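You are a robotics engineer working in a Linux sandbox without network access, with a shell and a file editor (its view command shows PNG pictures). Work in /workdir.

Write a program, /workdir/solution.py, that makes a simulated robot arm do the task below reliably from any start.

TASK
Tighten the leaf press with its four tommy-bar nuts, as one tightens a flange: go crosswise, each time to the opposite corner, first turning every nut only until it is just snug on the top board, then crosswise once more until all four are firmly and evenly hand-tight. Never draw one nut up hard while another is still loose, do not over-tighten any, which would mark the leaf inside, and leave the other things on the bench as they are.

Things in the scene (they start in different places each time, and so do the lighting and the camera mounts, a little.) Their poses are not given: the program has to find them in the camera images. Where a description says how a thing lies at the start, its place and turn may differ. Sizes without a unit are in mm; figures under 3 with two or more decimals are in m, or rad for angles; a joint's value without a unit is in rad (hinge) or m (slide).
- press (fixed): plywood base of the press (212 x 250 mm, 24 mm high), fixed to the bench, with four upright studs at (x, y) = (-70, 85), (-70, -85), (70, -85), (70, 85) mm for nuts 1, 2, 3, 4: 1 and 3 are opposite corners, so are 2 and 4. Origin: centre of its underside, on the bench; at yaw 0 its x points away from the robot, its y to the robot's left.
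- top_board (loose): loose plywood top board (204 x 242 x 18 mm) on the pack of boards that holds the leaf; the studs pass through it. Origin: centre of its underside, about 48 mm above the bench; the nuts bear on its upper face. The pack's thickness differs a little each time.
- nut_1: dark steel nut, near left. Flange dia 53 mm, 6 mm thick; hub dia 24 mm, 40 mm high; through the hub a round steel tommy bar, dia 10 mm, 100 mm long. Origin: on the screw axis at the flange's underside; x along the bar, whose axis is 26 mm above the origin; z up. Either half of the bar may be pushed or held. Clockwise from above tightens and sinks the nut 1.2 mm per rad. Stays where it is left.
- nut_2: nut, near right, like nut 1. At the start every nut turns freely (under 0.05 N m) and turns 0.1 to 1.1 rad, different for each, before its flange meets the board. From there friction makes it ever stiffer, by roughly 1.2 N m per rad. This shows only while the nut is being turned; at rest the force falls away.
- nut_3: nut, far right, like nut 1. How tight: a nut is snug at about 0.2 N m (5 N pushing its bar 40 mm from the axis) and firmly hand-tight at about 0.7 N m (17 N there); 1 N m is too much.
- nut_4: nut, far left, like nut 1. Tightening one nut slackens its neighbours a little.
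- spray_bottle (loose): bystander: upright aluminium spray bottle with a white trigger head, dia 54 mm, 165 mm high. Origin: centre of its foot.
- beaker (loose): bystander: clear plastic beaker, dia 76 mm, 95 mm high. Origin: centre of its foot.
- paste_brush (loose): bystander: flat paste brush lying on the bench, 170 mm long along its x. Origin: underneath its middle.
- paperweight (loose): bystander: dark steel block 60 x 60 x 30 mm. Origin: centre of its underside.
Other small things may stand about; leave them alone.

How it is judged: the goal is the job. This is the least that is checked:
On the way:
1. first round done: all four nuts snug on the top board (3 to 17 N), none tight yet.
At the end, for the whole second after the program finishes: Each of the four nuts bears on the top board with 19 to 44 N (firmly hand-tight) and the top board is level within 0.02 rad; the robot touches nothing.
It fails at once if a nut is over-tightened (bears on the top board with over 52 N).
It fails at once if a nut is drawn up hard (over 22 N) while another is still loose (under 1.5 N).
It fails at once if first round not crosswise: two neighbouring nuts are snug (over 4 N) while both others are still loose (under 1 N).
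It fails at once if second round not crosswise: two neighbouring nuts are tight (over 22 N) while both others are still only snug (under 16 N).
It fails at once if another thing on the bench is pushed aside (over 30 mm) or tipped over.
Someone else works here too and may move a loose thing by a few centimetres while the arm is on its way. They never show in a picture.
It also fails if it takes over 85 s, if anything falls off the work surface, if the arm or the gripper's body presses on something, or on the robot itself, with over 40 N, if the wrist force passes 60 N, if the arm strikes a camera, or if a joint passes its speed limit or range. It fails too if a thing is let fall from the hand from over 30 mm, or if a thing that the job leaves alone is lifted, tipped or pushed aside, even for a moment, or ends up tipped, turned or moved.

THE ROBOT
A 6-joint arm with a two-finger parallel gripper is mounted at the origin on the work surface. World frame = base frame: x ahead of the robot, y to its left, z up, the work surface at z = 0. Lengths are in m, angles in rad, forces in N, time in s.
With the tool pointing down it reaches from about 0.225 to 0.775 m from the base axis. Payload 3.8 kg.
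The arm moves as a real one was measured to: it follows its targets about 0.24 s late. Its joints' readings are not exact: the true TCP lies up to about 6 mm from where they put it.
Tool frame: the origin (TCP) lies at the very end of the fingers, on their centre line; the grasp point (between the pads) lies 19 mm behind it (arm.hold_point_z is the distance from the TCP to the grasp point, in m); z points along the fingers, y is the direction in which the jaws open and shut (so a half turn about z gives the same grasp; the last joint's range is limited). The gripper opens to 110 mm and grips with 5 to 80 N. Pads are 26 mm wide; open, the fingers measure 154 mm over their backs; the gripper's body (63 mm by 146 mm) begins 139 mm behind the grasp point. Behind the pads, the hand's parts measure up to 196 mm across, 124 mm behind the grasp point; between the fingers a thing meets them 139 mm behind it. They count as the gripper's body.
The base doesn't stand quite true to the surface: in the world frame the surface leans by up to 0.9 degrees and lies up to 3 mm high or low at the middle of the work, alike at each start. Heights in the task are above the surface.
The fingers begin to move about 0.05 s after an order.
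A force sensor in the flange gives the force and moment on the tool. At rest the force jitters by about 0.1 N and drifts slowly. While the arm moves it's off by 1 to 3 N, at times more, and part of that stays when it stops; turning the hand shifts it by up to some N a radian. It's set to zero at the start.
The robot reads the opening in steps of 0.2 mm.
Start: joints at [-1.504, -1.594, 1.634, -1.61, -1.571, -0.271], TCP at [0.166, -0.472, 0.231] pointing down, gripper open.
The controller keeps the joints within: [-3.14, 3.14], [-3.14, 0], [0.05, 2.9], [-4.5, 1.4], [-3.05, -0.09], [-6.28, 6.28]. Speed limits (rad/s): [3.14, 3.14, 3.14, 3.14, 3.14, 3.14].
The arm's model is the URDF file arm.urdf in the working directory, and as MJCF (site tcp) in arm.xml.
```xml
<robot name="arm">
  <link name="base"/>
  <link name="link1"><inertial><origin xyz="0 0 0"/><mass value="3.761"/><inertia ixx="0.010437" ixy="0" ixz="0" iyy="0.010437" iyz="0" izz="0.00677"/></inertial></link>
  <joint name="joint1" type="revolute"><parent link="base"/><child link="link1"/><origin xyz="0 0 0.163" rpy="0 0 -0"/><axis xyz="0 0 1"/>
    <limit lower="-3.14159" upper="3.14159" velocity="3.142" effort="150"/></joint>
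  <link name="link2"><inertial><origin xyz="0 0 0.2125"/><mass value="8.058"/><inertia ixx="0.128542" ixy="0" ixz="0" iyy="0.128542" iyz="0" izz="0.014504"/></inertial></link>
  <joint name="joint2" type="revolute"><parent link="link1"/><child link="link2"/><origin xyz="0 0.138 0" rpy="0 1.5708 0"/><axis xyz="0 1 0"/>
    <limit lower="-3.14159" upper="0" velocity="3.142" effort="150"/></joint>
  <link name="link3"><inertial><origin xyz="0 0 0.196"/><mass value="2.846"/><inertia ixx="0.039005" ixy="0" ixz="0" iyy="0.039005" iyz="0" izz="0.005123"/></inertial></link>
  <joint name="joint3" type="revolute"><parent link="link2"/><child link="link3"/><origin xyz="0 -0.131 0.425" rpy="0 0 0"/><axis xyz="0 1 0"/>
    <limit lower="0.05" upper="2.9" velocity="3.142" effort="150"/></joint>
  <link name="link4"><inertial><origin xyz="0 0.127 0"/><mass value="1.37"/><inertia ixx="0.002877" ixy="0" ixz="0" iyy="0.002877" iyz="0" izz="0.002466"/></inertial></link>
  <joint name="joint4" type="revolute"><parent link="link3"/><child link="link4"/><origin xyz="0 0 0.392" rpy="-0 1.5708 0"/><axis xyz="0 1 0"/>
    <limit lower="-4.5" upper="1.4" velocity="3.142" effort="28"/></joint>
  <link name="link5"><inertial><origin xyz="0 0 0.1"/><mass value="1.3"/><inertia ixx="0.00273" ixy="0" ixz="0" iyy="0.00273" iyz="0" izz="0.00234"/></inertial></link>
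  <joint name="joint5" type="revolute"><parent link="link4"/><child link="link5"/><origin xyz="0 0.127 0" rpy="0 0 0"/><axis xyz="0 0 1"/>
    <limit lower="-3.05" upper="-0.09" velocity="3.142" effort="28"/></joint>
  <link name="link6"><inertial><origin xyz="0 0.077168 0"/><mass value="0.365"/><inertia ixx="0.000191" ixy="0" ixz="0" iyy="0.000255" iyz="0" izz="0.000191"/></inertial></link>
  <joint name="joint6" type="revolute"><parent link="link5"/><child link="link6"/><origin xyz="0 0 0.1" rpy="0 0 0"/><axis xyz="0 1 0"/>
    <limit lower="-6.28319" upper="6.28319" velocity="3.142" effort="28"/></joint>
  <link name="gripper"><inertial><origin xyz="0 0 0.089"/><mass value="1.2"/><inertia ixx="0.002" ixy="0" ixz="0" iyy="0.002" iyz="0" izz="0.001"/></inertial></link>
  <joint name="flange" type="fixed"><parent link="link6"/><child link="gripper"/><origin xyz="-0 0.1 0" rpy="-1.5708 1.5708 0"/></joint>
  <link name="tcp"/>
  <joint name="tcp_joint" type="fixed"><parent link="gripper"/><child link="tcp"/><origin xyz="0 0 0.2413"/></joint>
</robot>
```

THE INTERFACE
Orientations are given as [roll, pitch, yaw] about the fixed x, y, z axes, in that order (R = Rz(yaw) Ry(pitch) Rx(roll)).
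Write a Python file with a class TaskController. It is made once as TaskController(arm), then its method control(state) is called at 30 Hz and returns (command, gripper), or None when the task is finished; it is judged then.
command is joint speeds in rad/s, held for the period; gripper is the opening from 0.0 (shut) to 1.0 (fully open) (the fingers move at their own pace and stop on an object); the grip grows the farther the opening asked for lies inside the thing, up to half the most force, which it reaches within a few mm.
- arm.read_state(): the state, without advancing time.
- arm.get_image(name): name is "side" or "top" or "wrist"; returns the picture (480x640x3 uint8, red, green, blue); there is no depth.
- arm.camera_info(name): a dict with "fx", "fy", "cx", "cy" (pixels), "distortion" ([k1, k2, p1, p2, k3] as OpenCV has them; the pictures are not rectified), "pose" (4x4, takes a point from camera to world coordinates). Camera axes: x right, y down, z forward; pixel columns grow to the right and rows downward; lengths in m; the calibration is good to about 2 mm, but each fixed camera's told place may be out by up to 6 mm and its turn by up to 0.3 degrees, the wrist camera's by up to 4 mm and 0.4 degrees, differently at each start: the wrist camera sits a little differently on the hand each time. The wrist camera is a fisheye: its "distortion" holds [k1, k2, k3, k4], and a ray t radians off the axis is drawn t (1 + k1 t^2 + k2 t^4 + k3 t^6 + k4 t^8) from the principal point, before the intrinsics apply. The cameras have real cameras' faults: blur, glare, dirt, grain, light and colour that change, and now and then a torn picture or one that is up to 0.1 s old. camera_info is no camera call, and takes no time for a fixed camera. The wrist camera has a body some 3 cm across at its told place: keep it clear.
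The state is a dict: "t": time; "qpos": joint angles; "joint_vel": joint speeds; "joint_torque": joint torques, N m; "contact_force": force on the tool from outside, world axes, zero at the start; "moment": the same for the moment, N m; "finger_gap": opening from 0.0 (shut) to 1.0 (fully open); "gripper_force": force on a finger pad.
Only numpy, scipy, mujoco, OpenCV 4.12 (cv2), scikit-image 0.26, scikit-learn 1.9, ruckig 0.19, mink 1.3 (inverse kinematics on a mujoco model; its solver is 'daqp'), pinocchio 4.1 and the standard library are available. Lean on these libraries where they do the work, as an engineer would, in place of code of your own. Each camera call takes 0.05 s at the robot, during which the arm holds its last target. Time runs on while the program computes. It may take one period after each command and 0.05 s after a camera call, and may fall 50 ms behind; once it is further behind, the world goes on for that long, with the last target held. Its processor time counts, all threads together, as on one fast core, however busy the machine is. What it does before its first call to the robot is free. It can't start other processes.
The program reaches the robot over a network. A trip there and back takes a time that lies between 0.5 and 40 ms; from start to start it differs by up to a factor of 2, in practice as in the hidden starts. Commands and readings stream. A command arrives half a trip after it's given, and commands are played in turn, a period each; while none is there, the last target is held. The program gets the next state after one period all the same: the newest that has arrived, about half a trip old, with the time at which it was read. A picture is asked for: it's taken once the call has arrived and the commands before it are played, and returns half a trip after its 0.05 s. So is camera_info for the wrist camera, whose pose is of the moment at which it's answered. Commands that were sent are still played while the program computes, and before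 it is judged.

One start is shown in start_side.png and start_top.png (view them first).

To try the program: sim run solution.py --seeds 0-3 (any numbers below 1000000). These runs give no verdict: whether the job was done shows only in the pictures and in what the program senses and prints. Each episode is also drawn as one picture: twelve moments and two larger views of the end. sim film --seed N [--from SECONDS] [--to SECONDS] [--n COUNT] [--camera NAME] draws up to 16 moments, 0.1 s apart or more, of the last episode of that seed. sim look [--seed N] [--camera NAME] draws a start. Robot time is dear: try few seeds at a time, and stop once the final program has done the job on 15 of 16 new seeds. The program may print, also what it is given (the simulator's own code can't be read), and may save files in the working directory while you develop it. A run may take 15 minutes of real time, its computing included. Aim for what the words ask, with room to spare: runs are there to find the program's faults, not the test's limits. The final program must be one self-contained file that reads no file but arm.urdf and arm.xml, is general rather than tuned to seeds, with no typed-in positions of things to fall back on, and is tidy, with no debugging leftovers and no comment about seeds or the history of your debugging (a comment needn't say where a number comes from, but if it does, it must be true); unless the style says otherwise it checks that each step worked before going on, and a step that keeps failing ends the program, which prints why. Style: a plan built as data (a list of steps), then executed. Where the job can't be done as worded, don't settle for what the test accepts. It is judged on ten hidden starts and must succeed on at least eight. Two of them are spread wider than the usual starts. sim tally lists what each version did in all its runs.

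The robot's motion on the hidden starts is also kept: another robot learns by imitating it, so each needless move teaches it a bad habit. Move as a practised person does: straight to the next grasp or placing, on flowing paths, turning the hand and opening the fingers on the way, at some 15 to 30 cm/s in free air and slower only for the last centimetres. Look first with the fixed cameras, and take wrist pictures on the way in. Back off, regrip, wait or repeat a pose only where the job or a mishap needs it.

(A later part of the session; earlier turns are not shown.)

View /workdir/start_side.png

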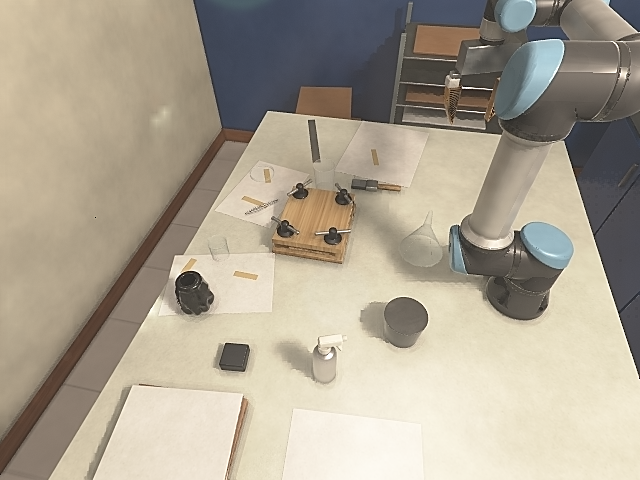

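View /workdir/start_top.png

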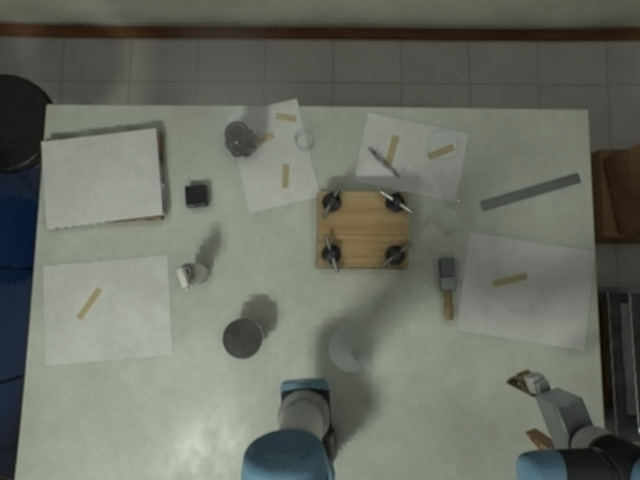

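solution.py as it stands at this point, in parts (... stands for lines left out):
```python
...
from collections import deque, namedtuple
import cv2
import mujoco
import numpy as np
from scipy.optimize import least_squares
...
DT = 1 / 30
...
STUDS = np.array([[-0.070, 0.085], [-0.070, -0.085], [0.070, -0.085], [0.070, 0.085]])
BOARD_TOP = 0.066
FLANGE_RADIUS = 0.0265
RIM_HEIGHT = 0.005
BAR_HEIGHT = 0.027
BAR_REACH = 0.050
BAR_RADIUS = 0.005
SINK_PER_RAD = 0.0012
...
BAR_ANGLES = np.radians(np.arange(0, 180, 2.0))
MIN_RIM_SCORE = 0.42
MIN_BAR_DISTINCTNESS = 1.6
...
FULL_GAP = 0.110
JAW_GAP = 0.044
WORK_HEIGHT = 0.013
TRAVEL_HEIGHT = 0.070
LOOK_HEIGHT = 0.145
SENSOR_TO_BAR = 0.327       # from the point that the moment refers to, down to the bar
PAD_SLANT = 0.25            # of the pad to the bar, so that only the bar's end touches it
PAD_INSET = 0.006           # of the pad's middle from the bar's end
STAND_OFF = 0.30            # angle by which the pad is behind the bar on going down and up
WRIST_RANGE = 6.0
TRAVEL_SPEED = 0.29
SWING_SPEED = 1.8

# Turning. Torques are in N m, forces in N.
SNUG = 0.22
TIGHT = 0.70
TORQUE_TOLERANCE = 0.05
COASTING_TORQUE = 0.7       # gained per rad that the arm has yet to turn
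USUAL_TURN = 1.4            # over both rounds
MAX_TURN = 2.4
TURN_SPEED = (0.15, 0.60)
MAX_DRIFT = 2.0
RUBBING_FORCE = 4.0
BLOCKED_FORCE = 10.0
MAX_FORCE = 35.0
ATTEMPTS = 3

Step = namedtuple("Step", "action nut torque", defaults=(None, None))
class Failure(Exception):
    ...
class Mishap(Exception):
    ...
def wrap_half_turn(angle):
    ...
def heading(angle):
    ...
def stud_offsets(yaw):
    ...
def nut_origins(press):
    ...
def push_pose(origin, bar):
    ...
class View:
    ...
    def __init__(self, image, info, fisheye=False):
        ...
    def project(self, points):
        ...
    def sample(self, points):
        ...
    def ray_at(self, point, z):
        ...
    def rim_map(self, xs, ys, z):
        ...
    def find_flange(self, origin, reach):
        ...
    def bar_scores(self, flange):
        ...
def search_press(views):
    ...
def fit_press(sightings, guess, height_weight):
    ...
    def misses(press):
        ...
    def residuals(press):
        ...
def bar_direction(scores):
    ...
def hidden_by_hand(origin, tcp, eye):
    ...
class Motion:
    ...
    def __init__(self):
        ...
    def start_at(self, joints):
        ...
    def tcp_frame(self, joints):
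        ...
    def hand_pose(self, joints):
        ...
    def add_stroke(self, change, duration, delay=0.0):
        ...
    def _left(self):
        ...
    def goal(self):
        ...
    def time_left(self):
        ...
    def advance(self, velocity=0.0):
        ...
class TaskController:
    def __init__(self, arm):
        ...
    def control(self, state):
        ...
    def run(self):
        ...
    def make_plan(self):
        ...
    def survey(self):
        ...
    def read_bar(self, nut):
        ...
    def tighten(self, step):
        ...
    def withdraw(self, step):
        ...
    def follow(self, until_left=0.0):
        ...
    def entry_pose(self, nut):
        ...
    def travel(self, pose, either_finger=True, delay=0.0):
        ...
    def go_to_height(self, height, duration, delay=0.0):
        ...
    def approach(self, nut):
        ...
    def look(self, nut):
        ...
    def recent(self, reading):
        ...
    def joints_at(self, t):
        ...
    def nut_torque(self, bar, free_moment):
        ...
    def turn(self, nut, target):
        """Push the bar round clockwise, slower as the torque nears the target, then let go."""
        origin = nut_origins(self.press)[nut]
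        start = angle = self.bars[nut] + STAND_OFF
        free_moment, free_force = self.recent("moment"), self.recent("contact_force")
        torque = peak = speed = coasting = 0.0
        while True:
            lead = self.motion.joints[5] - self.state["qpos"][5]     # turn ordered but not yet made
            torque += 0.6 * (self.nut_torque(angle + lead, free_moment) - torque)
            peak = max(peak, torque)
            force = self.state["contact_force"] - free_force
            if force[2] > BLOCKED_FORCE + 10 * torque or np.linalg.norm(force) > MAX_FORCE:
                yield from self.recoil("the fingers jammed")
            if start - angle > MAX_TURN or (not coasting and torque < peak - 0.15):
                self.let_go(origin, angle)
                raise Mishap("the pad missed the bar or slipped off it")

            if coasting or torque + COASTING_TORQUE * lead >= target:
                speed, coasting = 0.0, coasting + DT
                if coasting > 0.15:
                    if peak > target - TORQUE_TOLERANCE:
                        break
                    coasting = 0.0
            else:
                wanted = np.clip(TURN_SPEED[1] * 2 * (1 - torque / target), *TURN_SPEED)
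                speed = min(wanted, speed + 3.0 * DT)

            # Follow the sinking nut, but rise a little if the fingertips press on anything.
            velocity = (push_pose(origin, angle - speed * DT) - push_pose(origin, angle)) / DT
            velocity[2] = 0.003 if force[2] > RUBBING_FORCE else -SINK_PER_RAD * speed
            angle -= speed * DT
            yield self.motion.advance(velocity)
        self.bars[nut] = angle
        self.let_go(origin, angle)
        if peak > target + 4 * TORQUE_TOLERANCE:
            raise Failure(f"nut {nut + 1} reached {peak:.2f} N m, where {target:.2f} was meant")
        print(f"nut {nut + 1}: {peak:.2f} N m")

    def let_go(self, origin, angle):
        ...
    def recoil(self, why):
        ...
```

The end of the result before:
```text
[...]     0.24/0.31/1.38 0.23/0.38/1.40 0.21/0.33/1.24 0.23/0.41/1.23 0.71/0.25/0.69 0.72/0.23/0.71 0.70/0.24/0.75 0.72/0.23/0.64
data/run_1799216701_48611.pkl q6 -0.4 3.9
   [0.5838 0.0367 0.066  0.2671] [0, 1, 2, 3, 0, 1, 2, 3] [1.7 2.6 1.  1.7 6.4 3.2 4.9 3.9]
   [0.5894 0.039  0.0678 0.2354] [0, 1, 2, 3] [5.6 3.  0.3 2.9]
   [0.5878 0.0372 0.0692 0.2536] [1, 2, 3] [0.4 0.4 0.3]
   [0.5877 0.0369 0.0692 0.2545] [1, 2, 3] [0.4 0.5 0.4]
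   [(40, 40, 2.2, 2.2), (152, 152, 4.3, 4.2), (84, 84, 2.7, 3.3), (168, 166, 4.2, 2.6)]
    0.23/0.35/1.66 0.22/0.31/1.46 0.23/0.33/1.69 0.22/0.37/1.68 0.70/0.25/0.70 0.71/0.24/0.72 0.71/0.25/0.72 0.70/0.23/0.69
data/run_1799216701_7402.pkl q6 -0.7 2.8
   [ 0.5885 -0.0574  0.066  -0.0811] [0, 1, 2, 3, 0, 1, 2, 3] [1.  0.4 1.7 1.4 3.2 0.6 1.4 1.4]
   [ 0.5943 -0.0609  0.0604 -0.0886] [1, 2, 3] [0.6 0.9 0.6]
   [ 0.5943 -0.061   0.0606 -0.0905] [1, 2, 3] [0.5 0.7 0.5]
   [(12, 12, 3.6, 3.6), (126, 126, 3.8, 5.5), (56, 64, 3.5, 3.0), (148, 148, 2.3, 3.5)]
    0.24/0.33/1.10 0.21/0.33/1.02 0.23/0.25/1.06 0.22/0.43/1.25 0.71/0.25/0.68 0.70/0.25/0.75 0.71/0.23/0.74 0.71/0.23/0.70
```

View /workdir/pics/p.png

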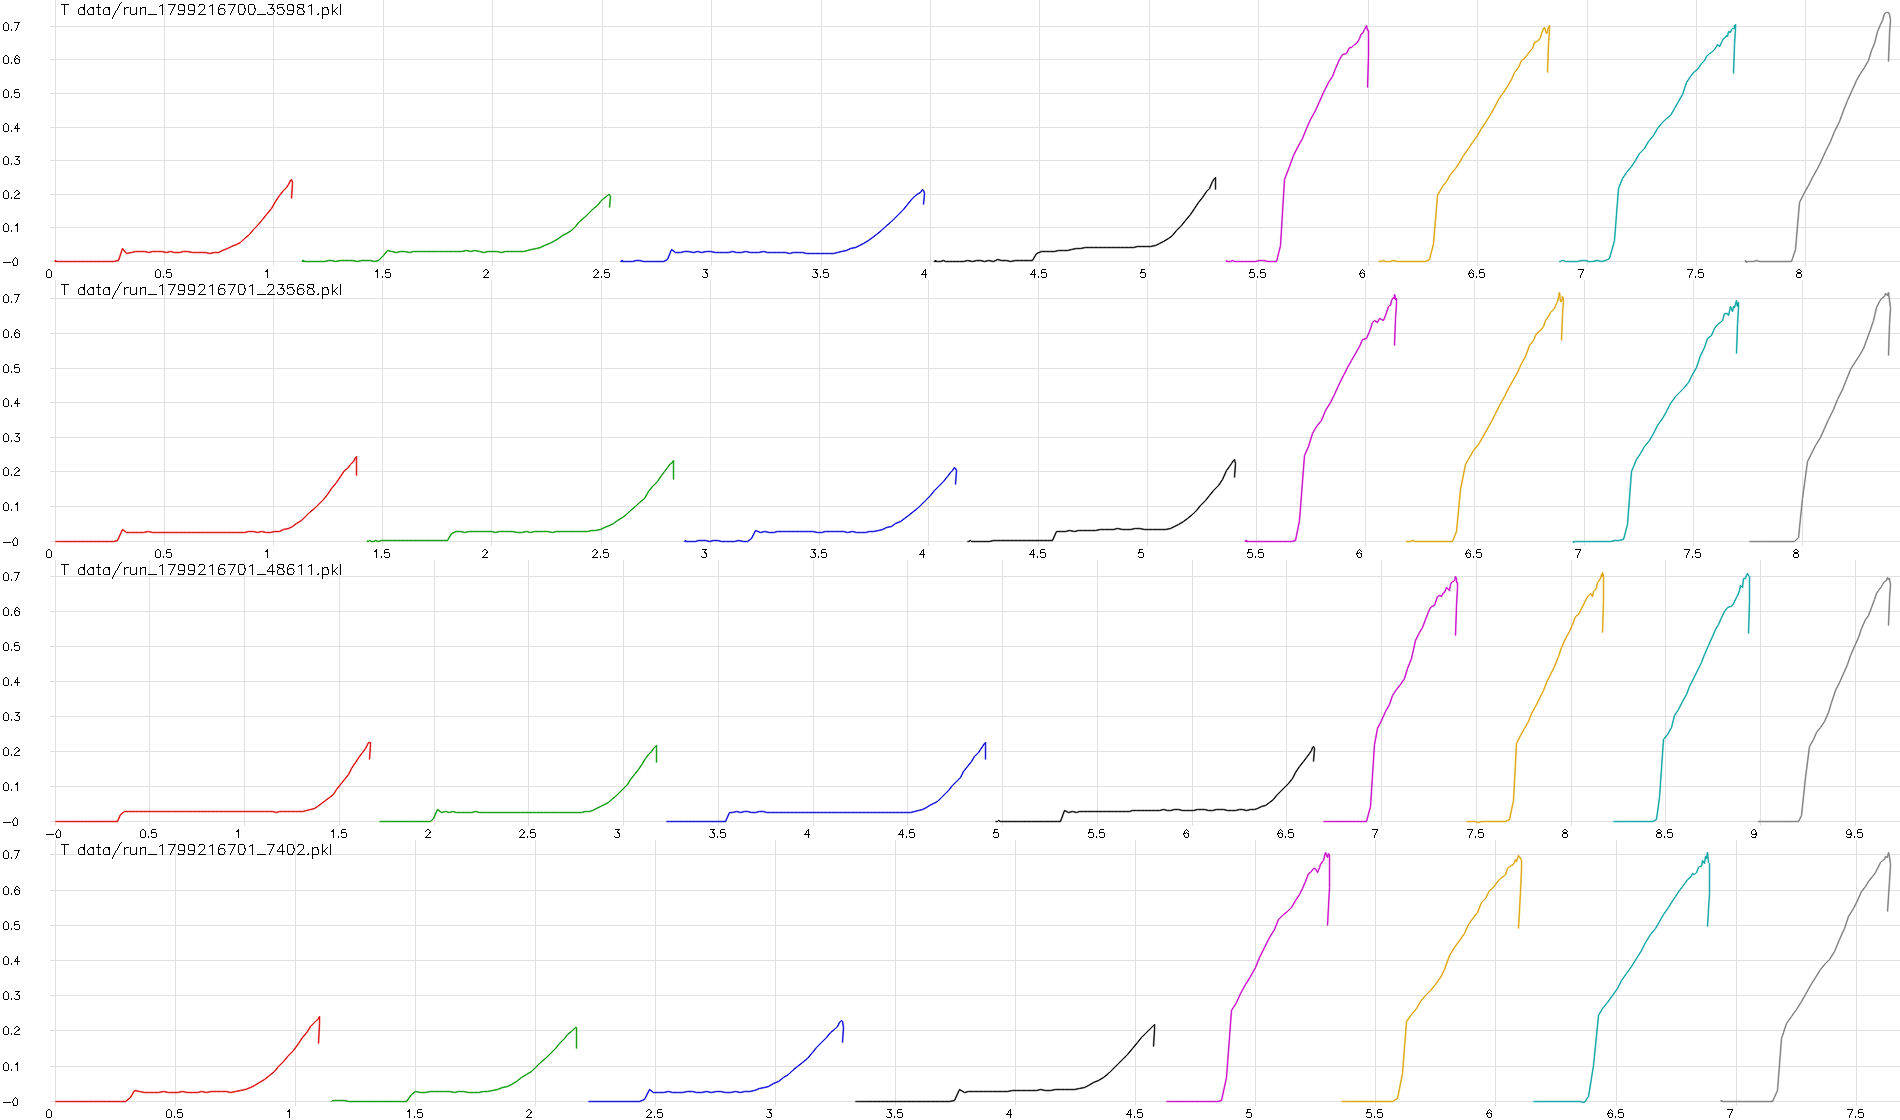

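```bash
cd /workdir; sed -i 's/TURN_SPEED = (0.15, 0.60)/TURN_SPEED = (0.20, 0.60)/' solution.py; mv data/run* data/old; sh dev/mk 0.9; cat >> dev/logged.py <<'E'
_B3=TaskController
class TaskController(_B3):
    done=False
    def tighten(s,step):
        if step.nut==3 and not s.done:
            s.done=True; s.bars[3]-=.38; s.bar_known[0]=False
        yield from super().tighten(step)
E
sim run dev/logged.py --seeds 22; python dev/a3.py data/run*
```

View /workdir/pics/p.png

```text
seed 22: ran (48.56 s, 0.13 s of it while the program computed)
  peaks (forces smoothed over 0.04 s; joint_speed as a share of its limit): {'wrist_N': 20.53, 'joint_speed': 0.63}
  printed:
    data/run_1799216827_44515.pkl
    nut 2: 0.20 N m
    nut 4: 0.19 N m
    nut 1: 0.20 N m
    nut 3: 0.17 N m
    nut 2: 0.70 N m
    nut 4: 0.69 N m
    nut 1: 0.70 N m
    nut 3: 0.69 N m
    nut 2: 0.93 N m
    nut 4: 0.90 N m
    nut 1: 0.92 N m
    nut 3: 0.89 N m
    All four nuts are hand-tight.
seed 22 drawn, picture: /workdir/pics/film_24_22.png
1 run
data/run_1799216827_44515.pkl q6 -3.3 3.7
   [ 0.5885 -0.0574  0.066  -0.0811] [0, 1, 2, 3, 0, 1, 2, 3] [1.  0.4 1.7 1.4 3.2 0.6 1.4 1.4]
   [ 0.5943 -0.0609  0.0604 -0.0886] [1, 2, 3] [0.6 0.9 0.6]
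   [ 0.5943 -0.061   0.0606 -0.0905] [1, 2, 3] [0.5 0.7 0.5]
   [ 0.5924 -0.0589  0.0649 -0.0944] [0, 1, 2] [0.6 1.1 0.8]
   [ 0.5923 -0.059   0.0651 -0.0945] [0, 1, 2] [0.6 1.2 0.8]
   [(12, 12, 3.6, 2.8), (126, 126, 3.8, 5.5), (56, 64, 3.5, 3.0), (148, 148, 2.3, 3.5)]
    0.24/0.33/1.10 0.22/0.03/0.66 0.23/0.29/1.08 0.20/0.37/1.20 0.71/0.31/0.77 0.70/0.21/0.67 0.70/0.23/0.68 0.70/0.25/0.75 0.94/0.21/0.42 0.91/0.21/0.44 0.92/0.21/0.45 0.91/0.19/0.44
```

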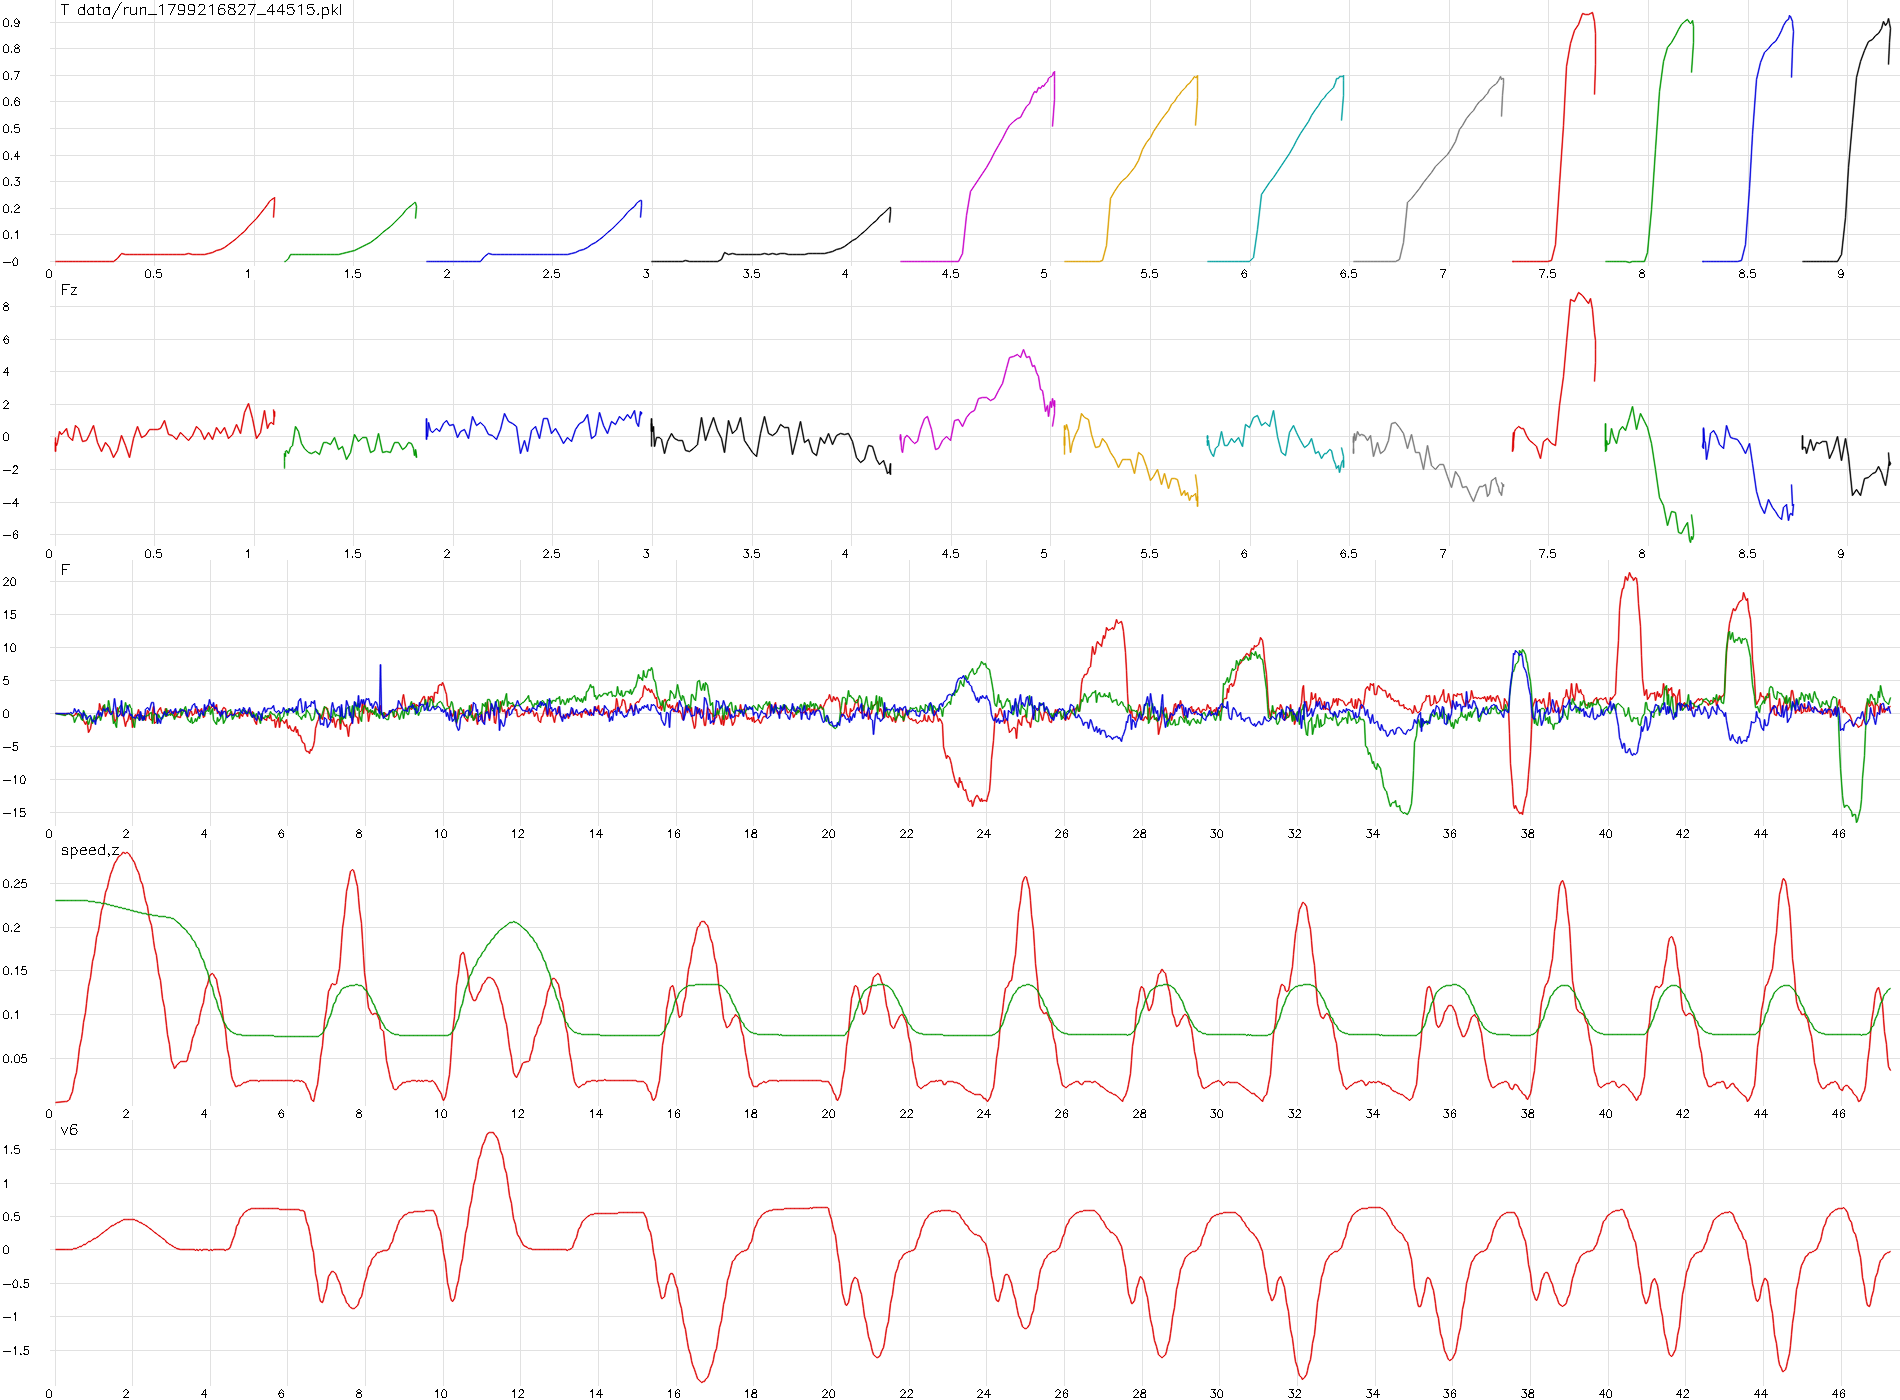

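```bash
cd /workdir; sed -i 's/^TIGHT = 0.70/TIGHT = 0.68/; s/if coasting > 0.15:/if coasting > 0.18:/' solution.py; mv data/run* data/old; sh dev/mk 0; cat >> dev/logged.py <<'E'
_B3=TaskController
class TaskController(_B3):
    def tighten(s,step):
        if step.nut==3 and step.torque==TIGHT: s.bars[3]-=.42
        if step.nut==0 and step.torque==SNUG: s.bars[0]+=1.5
        yield from super().tighten(step)
E
sim run dev/logged.py --seeds 22; python dev/a3.py data/run*
```

View /workdir/pics/p.png

```text
seed 22: ran (43.1 s, 0.13 s of it while the program computed)
  peaks (forces smoothed over 0.04 s; joint_speed as a share of its limit): {'wrist_N': 26.27, 'joint_speed': 0.58}
  printed:
    data/run_1799216982_27964.pkl
    nut 2: 0.22 N m
    nut 4: 0.19 N m
    nut 1: 0.17 N m
    nut 3: 0.20 N m
    nut 2: 0.67 N m
    nut 4: the fingers met something on the way down
    nut 4: 0.67 N m
    nut 1: the pad missed the bar or slipped off it
    Stopped: nut 1 reached 1.18 N m, where 0.68 was meant
seed 22 drawn, picture: /workdir/pics/film_25_22.png
1 run
data/run_1799216982_27964.pkl q6 -2.1 2.8
   [ 0.5885 -0.0574  0.066  -0.0811] [0, 1, 2, 3, 0, 1, 2, 3] [1.  0.4 1.7 1.4 3.2 0.6 1.4 1.4]
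   [ 0.5943 -0.0609  0.0604 -0.0886] [1, 2, 3] [0.6 0.9 0.6]
   [ 0.5943 -0.061   0.0606 -0.0905] [1, 2, 3] [0.5 0.7 0.5]
   [ 0.5938 -0.0578  0.0642 -0.0923] [0, 2, 3] [0.7 0.6 0.9]
   [ 0.5936 -0.058   0.0637 -0.0931] [0, 2, 3] [0.8 0.6 1. ]
   [ 0.5925 -0.0591  0.0634 -0.0946] [0, 1, 2] [0.6 1.1 0.8]
   [ 0.5927 -0.0591  0.0635 -0.0932] [0, 1, 2] [0.6 1.1 0.8]
   [(12, 118, 3.6, 3.9), (126, 126, 3.8, 5.5), (56, 64, 3.5, 3.0), (148, 104, 2.3, 2.8)]
    0.24/0.33/1.11 0.21/0.33/1.03 0.19/0.45/1.44 0.22/0.43/1.25 0.68/0.25/0.65 0.68/0.41/0.66 0.31/0.26/0.88 1.21/0.37/0.54
```

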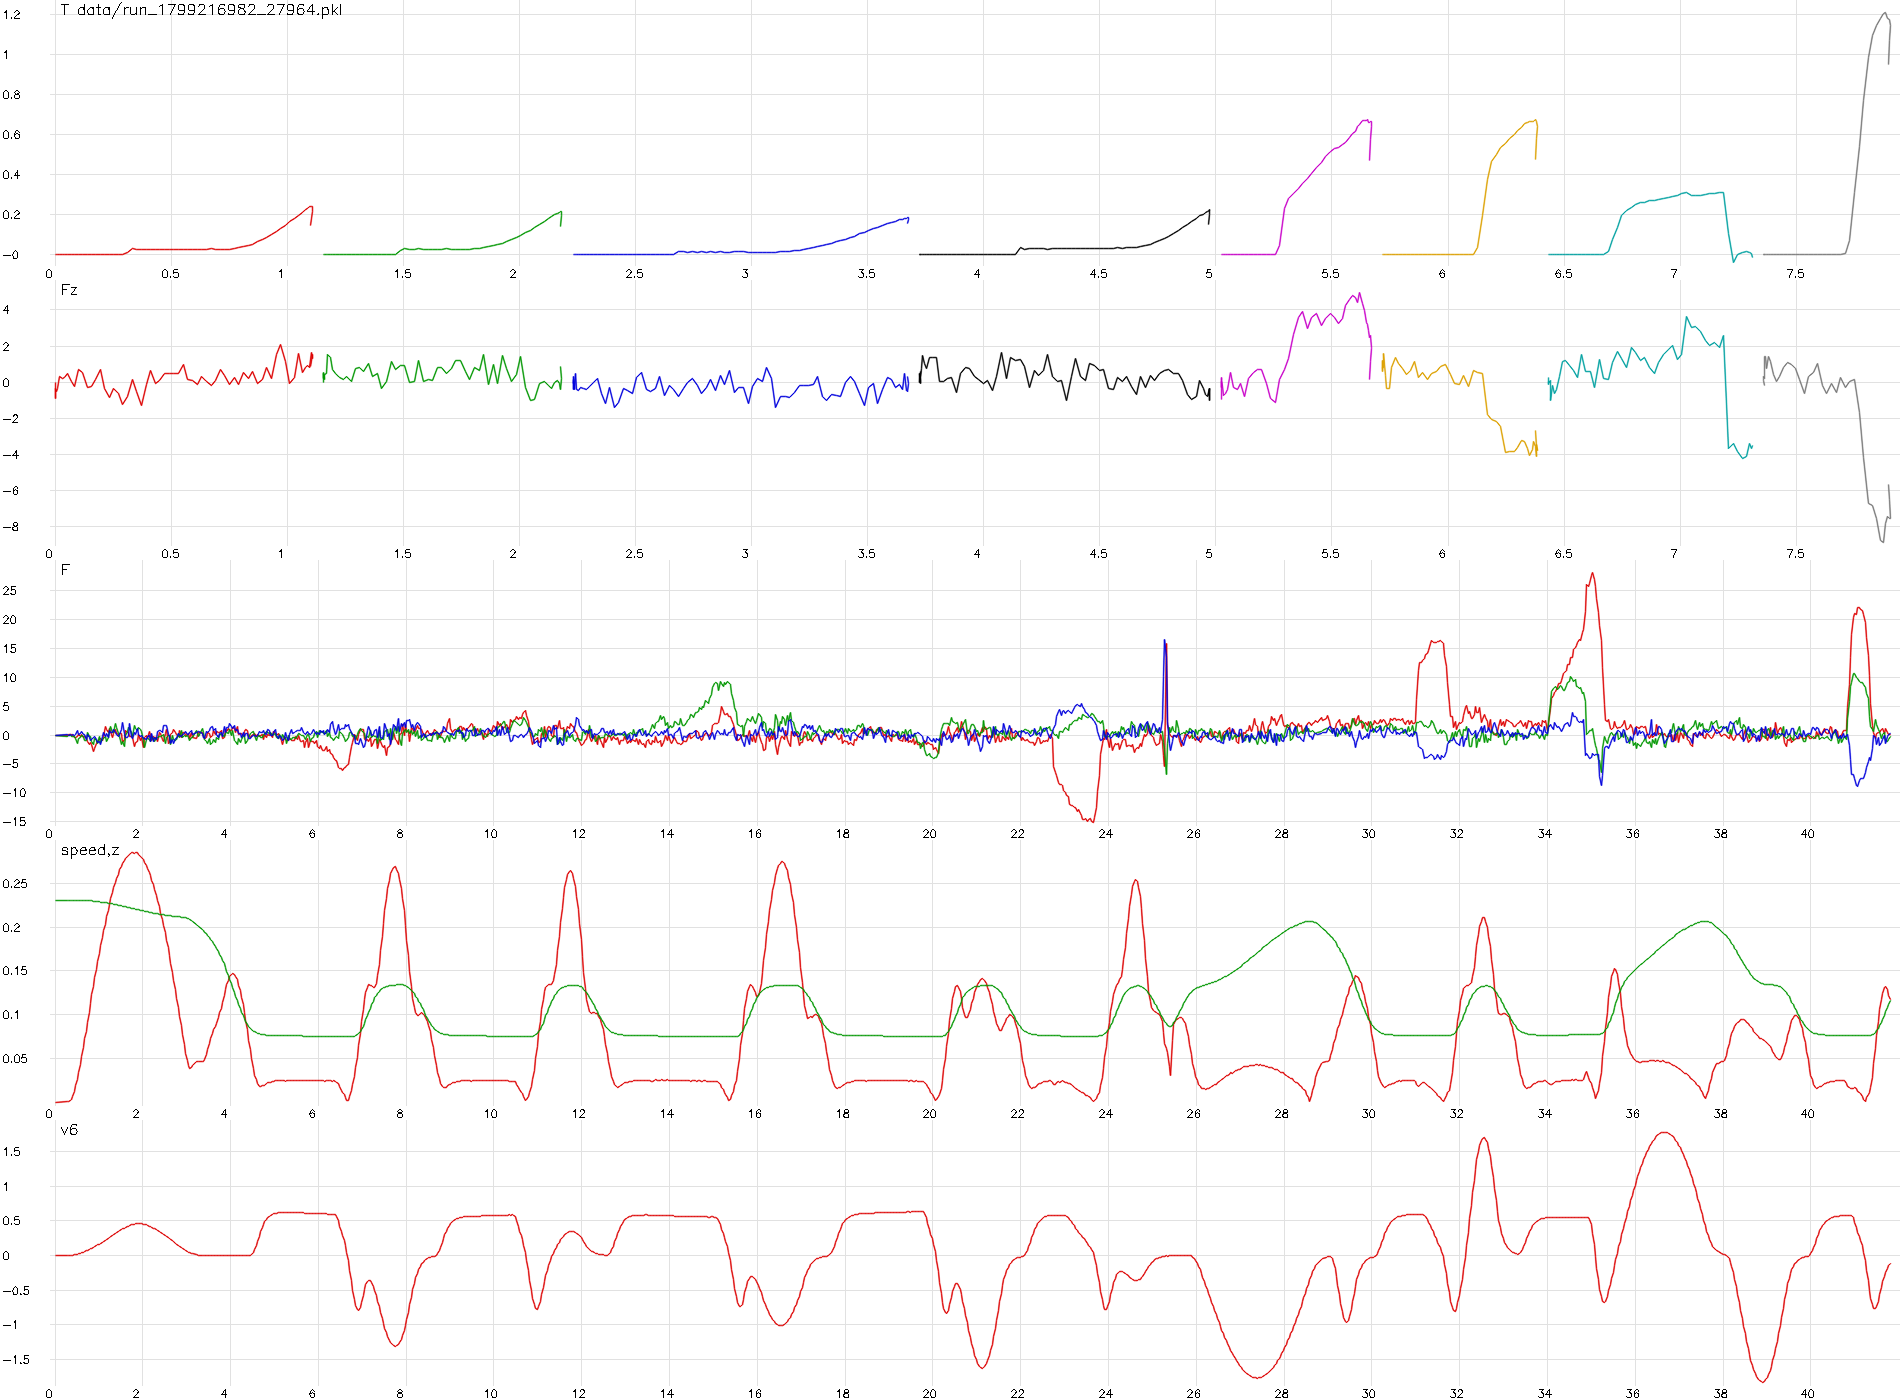

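```bash
cd /workdir; cat > dev/a7.py <<'E'
import sys; sys.path.insert(0,'.')
import pickle
from solution import *
for f in sys.argv[1:]:
    log=pickle.load(open(f,'rb'))['log']
    if 'c' not in log[0]: continue
    g=lambda k:np.array([l[k] for l in log]);tag=g('tag');M=g('moment');p=g('p');C=g('c');gf=g('gripper_force');R=[]
    for n in dict.fromkeys(tag):
        if not n: continue
        k=np.where(tag==n)[0];m=M[k]-M[k[0]-7:k[0]+1].mean(0);pu=np.c_[m[:,1],-m[:,0]]/SENSOR_TO_BAR;ya=p[k,3].copy()
        if heading(ya[0]+np.pi/2)@(p[k[0],:2]-C[k[0],:2])<0: ya+=np.pi
        fn=(pu*heading(ya).T).sum(1);fu=(pu*heading(ya+np.pi/2).T).sum(1)
        R.append('%4.1f/%3.1f'%((abs(fu)-fn).max(),abs(2*gf[k]-fn).max()))
    print(f[-14:],*R)
E
python dev/a7.py data/old/run* data/run*
```

```text
6371_70552.pkl  0.1/0.1  0.1/0.2  0.1/0.1  0.1/0.2  0.1/0.2  0.2/0.7  0.0/0.5  0.1/0.2  0.1/0.4  0.1/0.9 -0.0/0.7  0.1/0.2
6525_72789.pkl  0.2/0.4  0.1/0.6  0.1/0.4  0.2/0.5  0.2/0.2  0.2/0.2  0.1/0.3  0.3/0.2
6525_73047.pkl  0.1/0.2  0.2/0.2  0.3/0.4  0.1/0.2  0.1/0.3  0.2/0.3  0.1/0.2  0.1/0.3
6525_77612.pkl  0.1/0.1  0.1/0.1  0.1/0.2  0.2/0.3  0.1/0.3  0.1/0.5  0.0/0.3  0.1/0.5
6525_81695.pkl  0.1/0.1  0.1/0.1  0.1/0.1  0.1/0.2  0.1/0.3  0.1/0.3  0.0/0.1  0.1/0.3
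6700_35981.pkl  0.2/0.4  0.1/0.5  0.2/0.4  0.2/0.6  0.2/0.3  0.2/0.2  0.1/0.3  0.2/0.3
6701_23568.pkl  0.2/0.1  0.2/0.4  0.1/0.3  0.2/0.2  0.2/0.3  0.1/0.6  0.2/0.3  0.2/0.3
6701_48611.pkl  0.1/0.2  0.1/0.1  0.1/0.2  0.1/0.2  0.1/0.3  0.1/0.3 -0.0/0.1  0.1/0.2
16701_7402.pkl  0.1/0.1  0.2/0.2  0.1/0.2  0.1/0.3  0.1/0.2  0.1/0.2  0.1/0.2  0.2/0.4
6827_44515.pkl  0.1/0.1  0.5/0.4  0.0/0.1  0.1/0.2  0.1/0.3  0.1/0.5  0.0/0.3  0.1/0.3  0.1/0.5  0.1/0.8  0.1/0.5  0.1/0.4
6982_27964.pkl  0.1/0.1  0.2/0.2  0.4/0.6  0.1/0.3  0.1/0.1  0.1/0.3 13.0/16.5  0.1/0.9
```

```bash
cd /workdir; cat >> dev/a7.py <<'E'
        
    for n in [x for x in dict.fromkeys(tag) if x.endswith('_0')][:2]:
        k=np.where(tag==n)[0];m=M[k]-M[k[0]-7:k[0]+1].mean(0);pu=np.c_[m[:,1],-m[:,0]]/SENSOR_TO_BAR;ya=p[k,3].copy()
        if heading(ya[0]+np.pi/2)@(p[k[0],:2]-C[k[0],:2])<0: ya+=np.pi
        print(n);print(np.c_[ya[0]-ya,(pu*heading(ya).T).sum(1),(pu*heading(ya+np.pi/2).T).sum(1),2*gf[k],m[:,2]][::5].round(2))
E
python dev/a7.py data/run*
```

```text
6982_27964.pkl  0.1/0.1  0.2/0.2  0.4/0.6  0.1/0.3  0.1/0.1  0.1/0.3 13.0/16.5  0.1/0.9
turn2_0
[[ 0.   -0.01  0.02  0.    0.01]
 [ 0.   -0.01  0.04  0.   -0.  ]
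 [ 0.04 -0.04  0.01  0.   -0.01]
 [ 0.12 -0.1   0.06  0.    0.01]
 [ 0.21 -0.08 -0.01  0.   -0.01]
 [ 0.31 -0.13  0.    0.   -0.02]
 [ 0.41 -0.04 -0.07  0.   -0.01]
 [ 0.51  0.29 -0.41  0.42  0.01]
 [ 0.61  0.36 -0.47  0.43 -0.  ]
 [ 0.71  0.35 -0.46  0.43  0.02]
 [ 0.81  0.3  -0.45  0.43  0.01]
 [ 0.91  0.4  -0.53  0.54  0.03]
 [ 1.01  0.93 -1.11  1.04  0.02]
 [ 1.11  1.66 -1.93  1.92  0.04]
 [ 1.21  2.74 -2.96  3.03  0.06]
 [ 1.31  3.99 -4.23  4.43  0.09]
 [ 1.4   4.98 -5.35  5.61  0.07]]
turn6_0
[[ 0.000e+00 -7.000e-02  3.000e-02  0.000e+00 -2.000e-02]
 [ 1.000e-02  5.000e-02 -6.000e-02  0.000e+00 -0.000e+00]
 [ 4.000e-02 -0.000e+00 -0.000e+00  0.000e+00 -1.000e-02]
 [ 1.200e-01  7.000e-02 -9.000e-02  0.000e+00 -3.000e-02]
 [ 2.200e-01  1.000e-02 -3.000e-02  0.000e+00 -3.000e-02]
 [ 3.200e-01  5.100e+00 -5.770e+00  6.190e+00  1.000e-01]
 [ 4.100e-01  6.550e+00 -8.200e+00  8.830e+00  1.500e-01]
 [ 5.100e-01  7.800e+00 -1.041e+01  1.125e+01  2.200e-01]
 [ 6.100e-01  8.810e+00 -1.234e+01  1.332e+01  2.700e-01]
 [ 7.100e-01  9.720e+00 -1.436e+01  1.482e+01  3.100e-01]]
```

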